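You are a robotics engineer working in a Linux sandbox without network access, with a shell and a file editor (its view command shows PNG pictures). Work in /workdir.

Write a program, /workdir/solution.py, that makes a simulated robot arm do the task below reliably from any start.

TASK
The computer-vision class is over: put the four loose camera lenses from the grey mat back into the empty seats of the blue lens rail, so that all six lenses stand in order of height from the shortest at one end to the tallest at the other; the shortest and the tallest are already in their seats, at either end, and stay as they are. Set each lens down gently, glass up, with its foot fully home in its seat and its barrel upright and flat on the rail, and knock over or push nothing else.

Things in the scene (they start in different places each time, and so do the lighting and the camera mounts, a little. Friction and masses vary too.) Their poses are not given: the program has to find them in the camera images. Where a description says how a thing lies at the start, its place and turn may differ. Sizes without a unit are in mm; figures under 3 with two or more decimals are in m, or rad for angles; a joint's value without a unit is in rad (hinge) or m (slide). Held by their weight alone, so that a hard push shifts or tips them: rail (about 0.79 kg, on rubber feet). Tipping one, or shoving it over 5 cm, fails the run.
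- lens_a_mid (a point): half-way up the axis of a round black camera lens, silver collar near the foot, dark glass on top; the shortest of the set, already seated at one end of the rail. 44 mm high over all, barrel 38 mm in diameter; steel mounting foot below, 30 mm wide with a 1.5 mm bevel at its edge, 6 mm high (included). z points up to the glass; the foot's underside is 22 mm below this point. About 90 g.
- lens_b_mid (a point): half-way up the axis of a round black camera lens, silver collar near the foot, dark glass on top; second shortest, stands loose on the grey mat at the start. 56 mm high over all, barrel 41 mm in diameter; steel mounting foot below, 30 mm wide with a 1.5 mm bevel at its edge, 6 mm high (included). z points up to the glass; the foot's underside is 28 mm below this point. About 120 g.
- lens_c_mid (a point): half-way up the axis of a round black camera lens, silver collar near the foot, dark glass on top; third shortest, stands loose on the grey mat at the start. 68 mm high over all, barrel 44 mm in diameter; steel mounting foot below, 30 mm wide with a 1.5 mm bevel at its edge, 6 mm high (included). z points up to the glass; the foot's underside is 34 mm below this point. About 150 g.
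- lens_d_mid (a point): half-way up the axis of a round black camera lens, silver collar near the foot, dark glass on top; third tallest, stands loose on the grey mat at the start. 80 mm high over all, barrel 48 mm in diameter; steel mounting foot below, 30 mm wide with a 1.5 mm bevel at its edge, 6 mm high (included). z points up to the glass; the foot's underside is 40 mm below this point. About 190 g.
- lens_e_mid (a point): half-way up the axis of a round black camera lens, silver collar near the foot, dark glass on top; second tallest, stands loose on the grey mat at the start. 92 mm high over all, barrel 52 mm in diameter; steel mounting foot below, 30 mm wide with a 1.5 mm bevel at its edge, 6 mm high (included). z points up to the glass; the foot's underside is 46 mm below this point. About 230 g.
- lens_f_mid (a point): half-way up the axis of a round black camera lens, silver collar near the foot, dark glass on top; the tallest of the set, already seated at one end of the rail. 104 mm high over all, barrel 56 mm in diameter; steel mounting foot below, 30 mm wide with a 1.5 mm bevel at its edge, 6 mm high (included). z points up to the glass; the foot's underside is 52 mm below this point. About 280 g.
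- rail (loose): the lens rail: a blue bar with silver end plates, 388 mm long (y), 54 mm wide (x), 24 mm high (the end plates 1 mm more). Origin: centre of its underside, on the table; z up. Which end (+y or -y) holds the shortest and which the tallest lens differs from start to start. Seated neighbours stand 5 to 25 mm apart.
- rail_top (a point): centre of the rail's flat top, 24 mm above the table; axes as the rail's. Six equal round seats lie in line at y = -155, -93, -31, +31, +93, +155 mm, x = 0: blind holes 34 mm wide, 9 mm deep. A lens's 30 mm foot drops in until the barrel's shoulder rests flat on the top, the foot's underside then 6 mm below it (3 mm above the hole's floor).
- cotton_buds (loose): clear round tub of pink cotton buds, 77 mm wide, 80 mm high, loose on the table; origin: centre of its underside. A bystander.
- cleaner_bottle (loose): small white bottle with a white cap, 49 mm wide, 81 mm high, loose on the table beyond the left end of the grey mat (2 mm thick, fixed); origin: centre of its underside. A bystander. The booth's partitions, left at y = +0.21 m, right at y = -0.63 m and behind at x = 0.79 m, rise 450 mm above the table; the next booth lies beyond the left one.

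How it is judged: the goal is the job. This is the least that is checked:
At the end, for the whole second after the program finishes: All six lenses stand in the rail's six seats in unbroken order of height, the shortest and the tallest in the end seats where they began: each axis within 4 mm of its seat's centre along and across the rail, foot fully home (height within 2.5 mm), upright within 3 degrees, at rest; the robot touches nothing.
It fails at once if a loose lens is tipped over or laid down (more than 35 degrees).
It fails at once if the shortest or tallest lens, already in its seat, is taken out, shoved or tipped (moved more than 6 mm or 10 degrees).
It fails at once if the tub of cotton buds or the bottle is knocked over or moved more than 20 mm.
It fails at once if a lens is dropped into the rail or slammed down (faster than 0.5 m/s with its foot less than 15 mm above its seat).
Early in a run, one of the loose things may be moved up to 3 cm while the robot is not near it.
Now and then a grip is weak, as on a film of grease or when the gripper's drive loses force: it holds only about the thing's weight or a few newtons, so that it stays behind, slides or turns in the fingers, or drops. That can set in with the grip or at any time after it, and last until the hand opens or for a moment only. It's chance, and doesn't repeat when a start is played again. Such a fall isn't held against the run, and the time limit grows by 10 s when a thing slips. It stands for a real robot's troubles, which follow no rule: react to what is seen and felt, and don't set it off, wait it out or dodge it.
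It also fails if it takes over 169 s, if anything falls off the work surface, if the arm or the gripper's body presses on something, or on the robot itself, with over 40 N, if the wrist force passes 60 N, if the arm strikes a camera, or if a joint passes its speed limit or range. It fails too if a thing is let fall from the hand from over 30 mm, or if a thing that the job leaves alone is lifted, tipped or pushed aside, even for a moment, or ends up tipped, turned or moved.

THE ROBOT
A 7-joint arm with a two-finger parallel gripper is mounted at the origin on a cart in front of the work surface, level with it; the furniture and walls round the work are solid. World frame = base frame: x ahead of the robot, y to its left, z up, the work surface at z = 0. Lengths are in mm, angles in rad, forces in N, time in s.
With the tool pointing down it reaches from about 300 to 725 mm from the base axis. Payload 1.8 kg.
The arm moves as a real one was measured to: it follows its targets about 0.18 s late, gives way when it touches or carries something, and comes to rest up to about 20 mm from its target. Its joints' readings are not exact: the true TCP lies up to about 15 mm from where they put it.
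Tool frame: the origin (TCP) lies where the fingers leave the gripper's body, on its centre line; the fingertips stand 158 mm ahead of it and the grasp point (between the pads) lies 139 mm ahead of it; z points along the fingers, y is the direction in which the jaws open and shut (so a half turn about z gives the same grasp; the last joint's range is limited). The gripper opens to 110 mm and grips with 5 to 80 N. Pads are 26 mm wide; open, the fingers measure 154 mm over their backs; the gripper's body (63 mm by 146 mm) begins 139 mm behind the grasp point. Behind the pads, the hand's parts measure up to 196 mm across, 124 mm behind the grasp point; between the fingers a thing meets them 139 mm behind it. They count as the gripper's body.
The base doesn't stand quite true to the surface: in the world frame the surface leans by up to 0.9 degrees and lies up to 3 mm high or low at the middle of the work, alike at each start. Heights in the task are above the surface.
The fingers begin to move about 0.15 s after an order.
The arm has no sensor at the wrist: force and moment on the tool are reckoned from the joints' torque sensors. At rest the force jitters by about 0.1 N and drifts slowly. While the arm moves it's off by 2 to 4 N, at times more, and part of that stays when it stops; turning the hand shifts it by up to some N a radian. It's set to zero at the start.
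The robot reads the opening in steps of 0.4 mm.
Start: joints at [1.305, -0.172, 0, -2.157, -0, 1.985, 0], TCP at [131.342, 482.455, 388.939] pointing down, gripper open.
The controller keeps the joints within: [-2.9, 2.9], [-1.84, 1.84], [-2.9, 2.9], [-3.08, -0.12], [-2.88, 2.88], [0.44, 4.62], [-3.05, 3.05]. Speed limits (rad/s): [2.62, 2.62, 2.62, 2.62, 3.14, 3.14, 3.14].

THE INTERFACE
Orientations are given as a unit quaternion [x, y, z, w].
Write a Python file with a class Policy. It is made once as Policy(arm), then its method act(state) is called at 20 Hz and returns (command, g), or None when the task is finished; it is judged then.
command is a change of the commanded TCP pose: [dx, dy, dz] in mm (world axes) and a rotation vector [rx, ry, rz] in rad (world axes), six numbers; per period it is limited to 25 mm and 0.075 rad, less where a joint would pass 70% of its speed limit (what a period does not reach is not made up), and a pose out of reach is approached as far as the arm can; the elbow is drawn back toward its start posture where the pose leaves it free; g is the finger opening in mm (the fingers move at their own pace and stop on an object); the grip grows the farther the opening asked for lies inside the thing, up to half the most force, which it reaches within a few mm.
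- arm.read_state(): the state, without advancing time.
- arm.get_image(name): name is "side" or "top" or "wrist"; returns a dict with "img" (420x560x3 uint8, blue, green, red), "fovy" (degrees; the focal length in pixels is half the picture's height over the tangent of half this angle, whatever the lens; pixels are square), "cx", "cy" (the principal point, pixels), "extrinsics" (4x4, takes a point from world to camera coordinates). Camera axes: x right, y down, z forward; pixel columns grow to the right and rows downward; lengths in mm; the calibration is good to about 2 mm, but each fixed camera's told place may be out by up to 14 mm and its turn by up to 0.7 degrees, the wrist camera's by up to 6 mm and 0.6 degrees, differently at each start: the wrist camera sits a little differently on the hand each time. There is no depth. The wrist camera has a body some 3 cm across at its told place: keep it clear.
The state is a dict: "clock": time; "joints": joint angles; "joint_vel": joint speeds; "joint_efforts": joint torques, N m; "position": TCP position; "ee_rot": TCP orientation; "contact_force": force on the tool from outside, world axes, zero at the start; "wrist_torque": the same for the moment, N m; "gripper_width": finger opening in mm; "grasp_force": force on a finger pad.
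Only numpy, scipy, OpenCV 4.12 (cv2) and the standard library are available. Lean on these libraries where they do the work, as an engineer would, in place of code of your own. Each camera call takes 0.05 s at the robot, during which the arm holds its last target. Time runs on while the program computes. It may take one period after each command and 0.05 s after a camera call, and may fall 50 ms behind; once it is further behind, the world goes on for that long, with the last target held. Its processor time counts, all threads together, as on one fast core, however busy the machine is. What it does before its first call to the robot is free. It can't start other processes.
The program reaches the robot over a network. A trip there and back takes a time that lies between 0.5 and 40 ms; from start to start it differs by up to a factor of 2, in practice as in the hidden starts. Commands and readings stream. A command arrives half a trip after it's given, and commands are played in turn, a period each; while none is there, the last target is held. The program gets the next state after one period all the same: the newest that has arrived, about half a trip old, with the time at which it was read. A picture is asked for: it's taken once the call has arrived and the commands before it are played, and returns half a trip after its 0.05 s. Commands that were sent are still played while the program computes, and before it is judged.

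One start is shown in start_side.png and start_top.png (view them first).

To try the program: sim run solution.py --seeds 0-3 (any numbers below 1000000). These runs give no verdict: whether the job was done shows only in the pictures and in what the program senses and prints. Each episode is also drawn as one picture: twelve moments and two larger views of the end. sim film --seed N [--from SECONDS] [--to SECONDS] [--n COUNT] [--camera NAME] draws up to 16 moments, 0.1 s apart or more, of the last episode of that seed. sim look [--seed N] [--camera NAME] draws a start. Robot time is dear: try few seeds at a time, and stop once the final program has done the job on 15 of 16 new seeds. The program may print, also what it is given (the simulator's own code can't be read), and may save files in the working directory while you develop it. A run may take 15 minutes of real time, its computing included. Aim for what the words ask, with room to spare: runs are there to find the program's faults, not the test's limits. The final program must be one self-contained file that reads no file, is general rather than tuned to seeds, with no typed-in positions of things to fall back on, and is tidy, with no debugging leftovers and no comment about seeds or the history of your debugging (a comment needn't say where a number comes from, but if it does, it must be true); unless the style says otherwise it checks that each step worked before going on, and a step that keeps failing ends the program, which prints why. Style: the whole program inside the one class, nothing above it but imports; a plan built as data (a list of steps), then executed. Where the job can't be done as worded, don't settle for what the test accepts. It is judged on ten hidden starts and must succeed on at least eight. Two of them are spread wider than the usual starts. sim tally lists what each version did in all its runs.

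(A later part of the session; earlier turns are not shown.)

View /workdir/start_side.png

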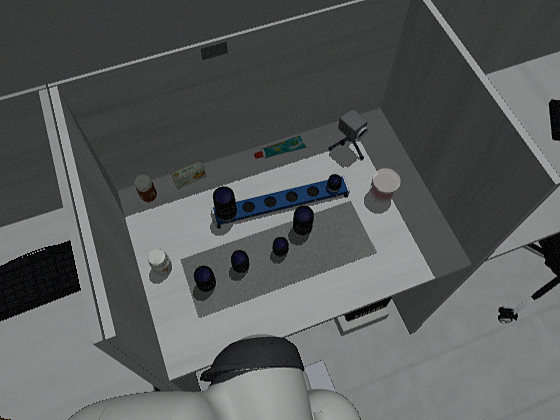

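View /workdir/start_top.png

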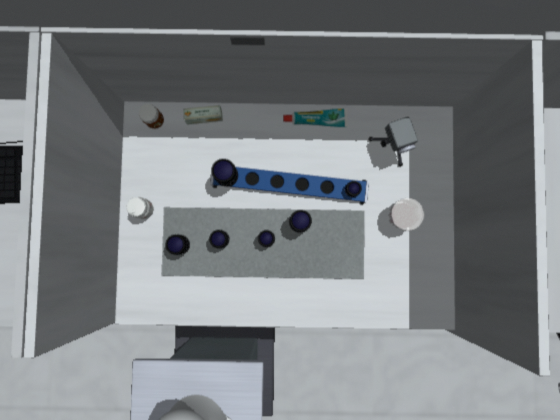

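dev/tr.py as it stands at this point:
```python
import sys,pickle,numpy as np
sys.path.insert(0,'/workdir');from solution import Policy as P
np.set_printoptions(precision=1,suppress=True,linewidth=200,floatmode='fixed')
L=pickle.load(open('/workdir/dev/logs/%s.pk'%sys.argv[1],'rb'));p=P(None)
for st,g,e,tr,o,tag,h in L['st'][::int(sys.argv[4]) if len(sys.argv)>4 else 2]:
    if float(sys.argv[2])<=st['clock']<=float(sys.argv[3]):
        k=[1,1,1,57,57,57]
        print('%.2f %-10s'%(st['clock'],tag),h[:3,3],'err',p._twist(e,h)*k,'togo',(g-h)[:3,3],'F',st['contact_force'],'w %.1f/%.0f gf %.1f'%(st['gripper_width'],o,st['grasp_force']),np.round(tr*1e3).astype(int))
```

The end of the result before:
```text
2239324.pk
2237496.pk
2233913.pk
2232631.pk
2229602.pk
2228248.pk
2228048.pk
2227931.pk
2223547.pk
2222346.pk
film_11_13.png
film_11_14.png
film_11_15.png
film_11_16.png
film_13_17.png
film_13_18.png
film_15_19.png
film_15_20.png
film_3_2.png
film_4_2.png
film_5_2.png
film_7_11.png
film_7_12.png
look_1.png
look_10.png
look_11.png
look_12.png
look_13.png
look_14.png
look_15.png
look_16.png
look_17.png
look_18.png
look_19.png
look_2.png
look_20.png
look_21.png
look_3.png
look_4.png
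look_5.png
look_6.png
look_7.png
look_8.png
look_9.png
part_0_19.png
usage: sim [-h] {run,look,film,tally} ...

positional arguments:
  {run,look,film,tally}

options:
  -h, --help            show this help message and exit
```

```bash
cd /workdir && for i in 2239324 2237496; do python3 - <<E
import pickle
L=pickle.load(open('dev/logs/$i.pk','rb'));print($i,L['st'][-1][0]['clock'])
E
done; python3 dev/tr.py 2237496 101 120 5 | cut -c1-200
```

```text
2239324 164.3833
2237496 125.6417
101.17 reach b    [ 389.7 -255.4  159.8] err [-0.2  0.7 -1.8 -0.1  0.0  0.0] togo [  0.1  -0.7 -13.9] F [  3.9 -10.2   2.1] w 66.9/63 gf 0.0 [ -1 -28  -2 -27  17   8 -12]
101.42 reach b    [ 390.9 -253.7  145.9] err [ 1.0  2.4  0.7 -0.1 -0.3  0.1] togo [ -1.0  -2.4 -30.4] F [  3.7 -10.4  -0.2] w 63.1/63 gf 0.0 [ -2 -25  -3 -24  16   7 -13]
101.67 reach b    [ 389.4 -255.1  114.5] err [-0.5  1.0 -2.2 -0.1 -0.2 -0.1] togo [  0.5  -1.0 -32.6] F [ 3.7 -9.7  1.5] w 63.1/63 gf 0.0 [ -2 -25  -3 -21  16   3 -13]
101.92 reach b    [ 389.9 -254.6   82.5] err [ 0.1  1.5 -1.9 -0.1 -0.1 -0.1] togo [ -0.1  -1.5 -26.6] F [ 4.1 -9.2 -0.3] w 63.1/63 gf 0.0 [ -3 -25  -4 -18  16   0 -16]
102.17 reach b    [ 388.9 -256.1   57.2] err [-1.0  0.0 -2.0 -0.1  0.1 -0.1] togo [  1.0  -0.0 -11.0] F [ 3.0 -9.2  0.8] w 63.1/63 gf 0.0 [ -3 -27  -4 -16  18  -4 -18]
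102.42 grip b     [ 389.2 -255.5   48.2] err [-0.7  0.6 -0.4 -0.0  0.2 -0.1] togo [ 0.5 -1.0 -1.0] F [ 4.1 -9.7  0.0] w 63.1/63 gf 0.0 [ -3 -29  -4 -17  21  -3 -22]
102.73 grip b     [ 389.4 -257.5   49.2] err [-0.3 -0.9  1.4 -0.1  0.0 -0.1] togo [ 0.2  0.6 -0.9] F [  4.4 -11.4   1.2] w 63.1/29 gf 0.0 [ -3 -27  -4 -17  22  -2 -23]
102.98 grip b     [ 389.9 -256.8   49.2] err [ 0.3  0.0  1.0 -0.1  0.0  0.0] togo [-0.4 -0.1 -1.0] F [  5.4 -11.6   1.7] w 43.5/29 gf 0.0 [ -3 -26  -4 -17  24   0 -25]
103.23 grip b     [ 389.8 -256.9   49.2] err [ 0.3 -0.1  1.0 -0.0 -0.0 -0.0] togo [-0.3  0.1 -1.0] F [  5.4 -12.1   1.5] w 37.0/29 gf 40.0 [ -3 -24  -4 -18  25   1 -27]
103.55 carry b    [ 389.8 -256.9   49.2] err [ 0.3 -0.1  1.0 -0.0 -0.0 -0.0] togo [-0.3  0.1  0.3] F [  5.4 -12.3   1.7] w 37.0/29 gf 40.0 [ -3 -23  -4 -18  25   2 -27]
103.87 carry b    [ 389.7 -256.8   49.7] err [ 0.2  0.1 -2.3  0.0  0.0 -0.0] togo [-0.1 -0.1 11.9] F [  5.6 -12.3  -1.0] w 37.0/29 gf 40.0 [ -3 -25  -4 -18  25   0 -28]
104.18 carry b    [ 391.2 -257.1   63.6] err [ 1.5 -0.2 -0.3  0.1  0.0  0.1] togo [-1.4  0.2 14.2] F [  4.0 -11.6  -1.2] w 37.0/29 gf 40.0 [ -4 -28  -5 -20  23  -1 -26]
104.50 carry b    [ 389.5 -255.8   77.6] err [-0.4  1.1 -0.3  0.1 -0.0  0.2] togo [ 0.4 -1.1  7.5] F [ 5.4 -9.2  0.1] w 37.0/29 gf 40.0 [ -4 -27  -5 -19  22   0 -23]
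104.82 carry b    [ 390.5 -256.8   84.4] err [ 0.6  0.1  0.3  0.0 -0.1  0.2] togo [1.9 2.1 0.6] F [ 3.7 -9.7 -1.3] w 37.0/29 gf 40.0 [ -4 -26  -4 -19  20  -1 -20]
105.13 carry b    [ 392.8 -252.8   84.3] err [-0.6  1.1 -0.7  0.0 -0.0  0.1] togo [9.6 6.6 0.8] F [ 3.5 -9.9 -0.3] w 37.0/29 gf 40.0 [ -4 -25  -4 -17  20  -2 -18]
105.51 carry b    [ 405.1 -243.7   85.0] err [-0.6 -0.3 -0.0 -0.0  0.0 -0.1] togo [13.6 11.4  0.1] F [  3.6 -11.2  -0.4] w 37.0/29 gf 40.0 [ -3 -24  -4 -15  20  -3 -17]
105.83 carry b    [ 422.6 -229.5   85.9] err [ 0.0 -0.5  0.8 -0.1 -0.1 -0.0] togo [16.8 14.9 -0.8] F [ 5.0 -8.9  1.4] w 38.7/29 gf 40.0 [ -3 -23  -3 -15  21  -4 -18]
106.27 set_down b/low [ 443.2 -210.9   85.0] err [14.1 13.6 -1.9  0.1  0.2  0.1] togo [-12.8 -12.4   1.2] F [ 7.0 -7.0 -0.3] w 38.7/29 gf 40.0 [ -7 -26  -7 -19  22  -1 -22]
106.52 set_down b/low [ 426.6 -231.5   86.3] err [-3.9 -8.2  0.2  0.0  0.2 -0.7] togo [ 5.9 10.1 -1.3] F [  2.6 -11.9   1.8] w 38.7/29 gf 40.0 [ -3 -25  -3 -19  23   2 -18]
106.77 set_down b/low [ 434.8 -218.5   86.0] err [ 2.5  2.9  0.9  0.0 -0.0  0.0] togo [-0.3 -0.9 -2.1] F [ 3.7 -8.4  0.8] w 38.7/29 gf 40.0 [ -6 -25  -6 -21  22   3 -21]
107.02 set_down b/low [ 433.9 -221.4   84.8] err [-0.5 -1.9  0.8 -0.1  0.0 -0.3] togo [ 2.7  4.0 -2.0] F [ 3.5 -9.6  0.5] w 38.7/29 gf 40.0 [ -4 -25  -4 -22  24   5 -23]
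107.27 set_down b/low [ 435.7 -218.8   83.1] err [-0.8 -1.2  0.2 -0.0  0.0 -0.2] togo [ 1.7  2.1 -0.8] F [  2.7 -10.4   1.2] w 38.7/29 gf 40.0 [ -3 -24  -4 -22  24   5 -23]
107.52 set_down b/low [ 436.3 -217.8   82.5] err [-0.9 -0.9  0.1 -0.0  0.0 -0.1] togo [ 1.1  1.1 -0.2] F [  3.5 -10.7   0.5] w 38.7/29 gf 40.0 [ -3 -24  -3 -21  24   5 -23]
107.77 set_down b/low [ 436.6 -217.2   82.5] err [ 0.1  0.1 -0.0  0.0  0.0  0.0] togo [-0.1 -0.1  0.0] F [  3.6 -10.9   0.1] w 38.7/29 gf 40.0 [ -3 -24  -4 -22  24   5 -23]
108.08 set_down b/low [ 436.6 -217.1   82.5] err [ 0.1  0.2 -0.0 -0.0 -0.0  0.0] togo [-0.1 -0.2  0.0] F [  3.4 -10.6  -0.1] w 41.2/50 gf 0.0 [ -3 -24  -4 -22  24   5 -23]
108.33 set_down b/low [ 436.6 -217.1   82.5] err [ 0.1  0.2 -0.0 -0.0 -0.0  0.0] togo [-0.1 -0.2  0.0] F [  3.7 -10.5   0.2] w 49.9/50 gf 0.0 [ -3 -24  -4 -22  24   5 -23]
108.72 grip b     [ 436.6 -217.2   82.5] err [ 0.1  0.1 -0.0 -0.0 -0.0  0.0] togo [-0.2 -0.2 -0.3] F [  3.8 -10.2   0.5] w 49.9/50 gf 0.0 [ -4 -24  -4 -22  24   5 -23]
108.97 grip b     [ 435.9 -217.8   82.3] err [-0.3 -0.3  0.3  0.0  0.0 -0.1] togo [-1.2 -0.8 -3.4] F [  3.8 -10.5   0.6] w 49.9/50 gf 0.0 [ -3 -24  -4 -22  24   6 -23]
109.22 grip b     [ 433.9 -219.1   78.8] err [-0.8 -0.5  0.1 -0.0 -0.0 -0.0] togo [-2.3 -1.8 -6.4] F [ 5.2 -9.8  2.1] w 49.9/50 gf 0.0 [ -3 -23  -3 -21  24   6 -22]
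109.47 grip b     [ 432.8 -220.7   74.9] err [ 1.1  0.2  2.4 -0.0 -0.1 -0.0] togo [ -5.1  -3.2 -10.8] F [ 4.4 -8.1  6.1] w 49.9/50 gf 2.3 [ -3 -20  -4 -22  23   8 -23]
109.72 grip b     [ 430.6 -222.8   72.5] err [-0.5 -0.4 -0.5 -0.0 -0.0 -0.0] togo [0.5 0.4 0.5] F [ 4.3 -6.3 13.0] w 49.9/63 gf 6.6 [ -3 -18  -4 -22  23   9 -23]
109.97 grip b     [ 433.7 -224.0   75.7] err [ 2.6 -1.7  2.7 -0.2 -0.4  0.1] togo [-2.6  1.7 -2.7] F [ 4.5 -9.4  3.9] w 62.0/63 gf 1.8 [ -3 -16  -4 -24  23   8 -22]
110.22 grip b     [ 430.7 -222.4   74.0] err [-0.4 -0.1  1.0  0.0  0.1  0.1] togo [0.4 0.1 5.1] F [  4.1 -10.5   6.5] w 63.1/63 gf 2.9 [ -3 -15  -3 -24  23  11 -21]
110.47 grip b     [ 430.5 -222.3   77.9] err [-0.6 -0.0 -3.5  0.1  0.1  0.1] togo [ 0.6  0.0 32.9] F [  4.5 -10.3   0.2] w 63.1/63 gf 0.0 [ -3 -17  -3 -23  23   8 -20]
110.72 grip b     [ 431.9 -223.0  105.9] err [ 0.8 -0.7 -4.5  0.2  0.4  0.1] togo [-0.8  0.7 42.2] F [ 5.4 -8.6 -0.8] w 63.1/63 gf 0.0 [ -3 -21  -3 -26  24   8 -19]
110.97 grip b     [ 430.7 -222.2  145.9] err [-0.4  0.2  1.6  0.1  0.1  0.1] togo [ 0.4 -0.2 18.5] F [ 2.2 -9.8  0.8] w 63.1/63 gf 0.0 [ -3 -18  -3 -27  23  11 -19]
111.22 approach b [ 429.9 -221.7  160.5] err [-0.1  1.4 -0.3 -0.0 -0.1  0.1] togo [-10.4  -8.3   3.9] F [ 4.8 -9.8 -0.1] w 67.7/110 gf 0.0 [ -3 -15  -4 -24  23  11 -19]
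111.47 approach b [ 420.5 -228.9  159.6] err [-1.0 -0.1 -4.2  0.1  0.2  0.1] togo [-1.8 -1.7  4.8] F [  4.1 -10.5  -0.2] w 109.6/110 gf 0.0 [ -3 -20  -3 -22  22   7 -18]
111.78 reach b    [ 419.6 -228.4  162.7] err [ 0.4  2.0 -1.7  0.1  0.0  0.2] togo [ 2.7 -2.3  1.7] F [ 3.6 -9.9  1.3] w 110.0/64 gf 0.0 [ -3 -21  -3 -20  21   4 -18]
112.03 reach b    [ 421.3 -229.1  162.7] err [-0.2  1.5 -1.2  0.1 -0.0  0.2] togo [ 1.0 -1.6 -7.7] F [  5.1 -10.3   0.7] w 67.3/64 gf 0.0 [ -4 -20  -3 -18  20   4 -16]
112.28 reach b    [ 423.3 -230.3  154.6] err [ 1.1  0.4  0.7 -0.0 -0.1  0.1] togo [ -1.0  -0.4 -25.0] F [ 4.4 -9.6  2.8] w 63.5/64 gf 0.0 [ -4 -19  -3 -19  20   5 -15]
112.53 reach b    [ 422.3 -230.0  127.9] err [-0.1  0.7 -2.0 -0.0 -0.0  0.1] togo [  0.1  -0.7 -32.0] F [ 3.3 -9.2  1.5] w 63.5/64 gf 0.0 [ -5 -20  -4 -18  19   2 -15]
112.78 reach b    [ 422.3 -230.3   95.9] err [-0.1  0.4 -1.9 -0.1 -0.0  0.0] togo [  0.1  -0.4 -31.6] F [  4.8 -11.4   1.4] w 63.5/64 gf 0.0 [ -5 -21  -4 -16  20  -1 -15]
113.03 reach b    [ 421.6 -230.5   65.0] err [-0.7  0.2 -2.4 -0.1  0.1 -0.0] togo [  0.7  -0.2 -20.4] F [  4.0 -11.6   1.2] w 63.5/64 gf 0.0 [ -5 -23  -4 -14  21  -4 -17]
113.28 grip b     [ 422.0 -230.9   46.1] err [-0.4 -0.2 -1.7 -0.0  0.2 -0.0] togo [ 0.4  0.2 -5.0] F [ 2.2 -9.5  0.6] w 63.5/64 gf 0.0 [ -5 -27  -4 -15  22  -5 -18]
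113.59 grip b     [ 422.6 -231.4   43.8] err [ 0.2 -0.7  1.7 -0.1  0.1 -0.1] togo [-0.5 -0.2  1.2] F [  3.5 -10.8   1.0] w 63.5/64 gf 0.0 [ -5 -27  -3 -17  24  -2 -20]
113.84 grip b     [ 422.8 -232.2   45.4] err [ 0.8 -0.7  0.4 -0.1 -0.0 -0.2] togo [-1.0  0.2  1.6] F [  4.1 -10.1   0.0] w 63.5/64 gf 0.0 [ -5 -28  -3 -18  24  -3 -23]
114.09 grip b     [ 423.0 -233.0   48.6] err [ 1.1 -1.0  1.9 -0.1 -0.1 -0.2] togo [-1.1  0.9 -1.6] F [ 4.8 -8.8  0.4] w 63.5/64 gf 0.0 [ -5 -25  -3 -20  25  -1 -24]
114.34 grip b     [ 421.3 -232.1   47.2] err [-0.5 -0.0  0.3 -0.0  0.0 -0.1] togo [ 0.5  0.0 -0.3] F [ 4.4 -9.5 -0.3] w 63.5/29 gf 0.0 [ -5 -24  -3 -18  25  -1 -26]
114.59 grip b     [ 421.3 -232.1   47.3] err [-0.5 -0.0  0.3 -0.0  0.0 -0.1] togo [ 0.5  0.0 -0.3] F [ 4.2 -9.2  0.9] w 37.0/29 gf 40.0 [ -5 -23  -3 -18  26   0 -27]
114.84 grip b     [ 421.3 -232.1   47.3] err [-0.5 -0.1  0.3 -0.0  0.0 -0.1] togo [ 0.5  0.1 -0.3] F [ 4.1 -9.0  0.2] w 37.0/29 gf 40.0 [ -5 -22  -2 -17  26   0 -27]
115.16 carry b    [ 421.3 -232.1   47.3] err [-0.5 -0.1  0.2 -0.0  0.0 -0.0] togo [0.5 0.0 2.5] F [ 4.2 -9.0  0.2] w 37.0/29 gf 40.0 [ -5 -21  -2 -16  27   0 -28]
115.47 carry b    [ 421.6 -232.2   49.1] err [-0.2 -0.0 -2.8  0.0  0.2 -0.0] togo [ 0.1 -0.1 14.8] F [  4.1 -10.5  -2.6] w 37.0/29 gf 40.0 [ -5 -24  -2 -17  28  -2 -29]
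115.79 carry b    [ 422.7 -232.2   64.8] err [ 1.1  0.2 -0.4  0.1  0.1  0.0] togo [-1.2 -0.4 14.6] F [  5.1 -10.2  -1.1] w 37.0/29 gf 40.0 [ -5 -26  -3 -20  28  -1 -30]
116.17 carry b    [ 421.5 -232.0   80.5] err [-0.0  0.5  0.2  0.1  0.0  0.0] togo [-0.0 -0.6  3.8] F [  3.7 -10.7   0.7] w 37.0/29 gf 40.0 [ -5 -26  -3 -20  27   0 -29]
116.42 carry b    [ 422.2 -232.3   83.3] err [ 0.4  0.1 -0.3  0.0 -0.1  0.0] togo [4.2 4.0 1.0] F [  3.8 -10.1   0.8] w 37.0/29 gf 40.0 [ -5 -26  -3 -20  27   0 -28]
116.81 carry b    [ 428.1 -226.3   84.4] err [-1.2 -0.6  0.1  0.0 -0.0  0.1] togo [12.0 10.2 -0.1] F [  3.1 -10.1   0.1] w 37.0/29 gf 40.0 [ -4 -24  -1 -17  26  -2 -24]
117.12 carry b    [ 442.6 -212.9   84.1] err [-1.4 -0.2 -0.2  0.1  0.0  0.2] togo [17.4 14.3  0.2] F [  4.1 -10.0  -1.1] w 37.0/29 gf 40.0 [ -4 -23  -1 -15  26  -2 -21]
117.43 carry b    [ 463.3 -194.5   84.7] err [ 0.8  1.9  0.4  0.1 -0.1  0.2] togo [18.7 15.4 -0.4] F [ 4.5 -9.8 -1.3] w 37.0/29 gf 40.0 [ -4 -22  -1 -15  24  -2 -19]
117.75 carry b    [ 482.7 -178.2   84.3] err [-0.4  0.1 -0.0  0.1  0.0  0.1] togo [19.3 16.6  0.0] F [ 5.4 -9.5  0.1] w 37.0/29 gf 40.0 [ -3 -22  -1 -14  23  -2 -17]
118.13 carry b    [ 505.2 -158.4   84.4] err [0.7 1.0 0.1 0.1 0.0 0.1] togo [10.5  8.9 -0.1] F [  3.8 -10.5   0.7] w 37.0/29 gf 40.0 [ -4 -22  -2 -15  22  -1 -17]
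118.45 carry b    [ 516.9 -149.0   84.3] err [ 0.6 -0.0  0.0  0.1  0.0  0.1] togo [ 3.7  3.9 -0.0] F [  4.3 -11.3  -0.6] w 37.0/29 gf 40.0 [ -4 -23  -2 -17  21   0 -15]
118.70 insert b   [ 519.8 -146.1   84.1] err [-0.0 -0.2 -0.2  0.1  0.0  0.1] togo [1.1 0.6 0.2] F [  3.6 -11.2  -0.9] w 37.0/29 gf 40.0 [ -3 -24  -2 -18  21   1 -13]
119.08 insert b   [ 521.4 -147.4   84.8] err [-0.8 -0.2  0.4  0.0  0.0 -0.1] togo [ 6.7 -6.6 -0.3] F [ 3.9 -9.3 -0.7] w 37.0/29 gf 40.0 [ -3 -23  -2 -16  20   1 -13]
119.40 insert b   [ 529.8 -157.1   85.5] err [-0.6 -0.3  0.9 -0.1  0.0 -0.1] togo [ 8.9 -9.4 -0.6] F [ 2.1 -9.2 -2.4] w 37.0/29 gf 40.0 [ -3 -21  -1 -15  21   1 -16]
119.71 insert b   [ 539.7 -167.4   84.9] err [ 0.8 -0.6  0.1 -0.1  0.0 -0.1] togo [ 2.8 -3.3  0.0] F [ 2.8 -9.2 -0.5] w 37.0/29 gf 40.0 [ -4 -22  -1 -17  23   2 -18]
```

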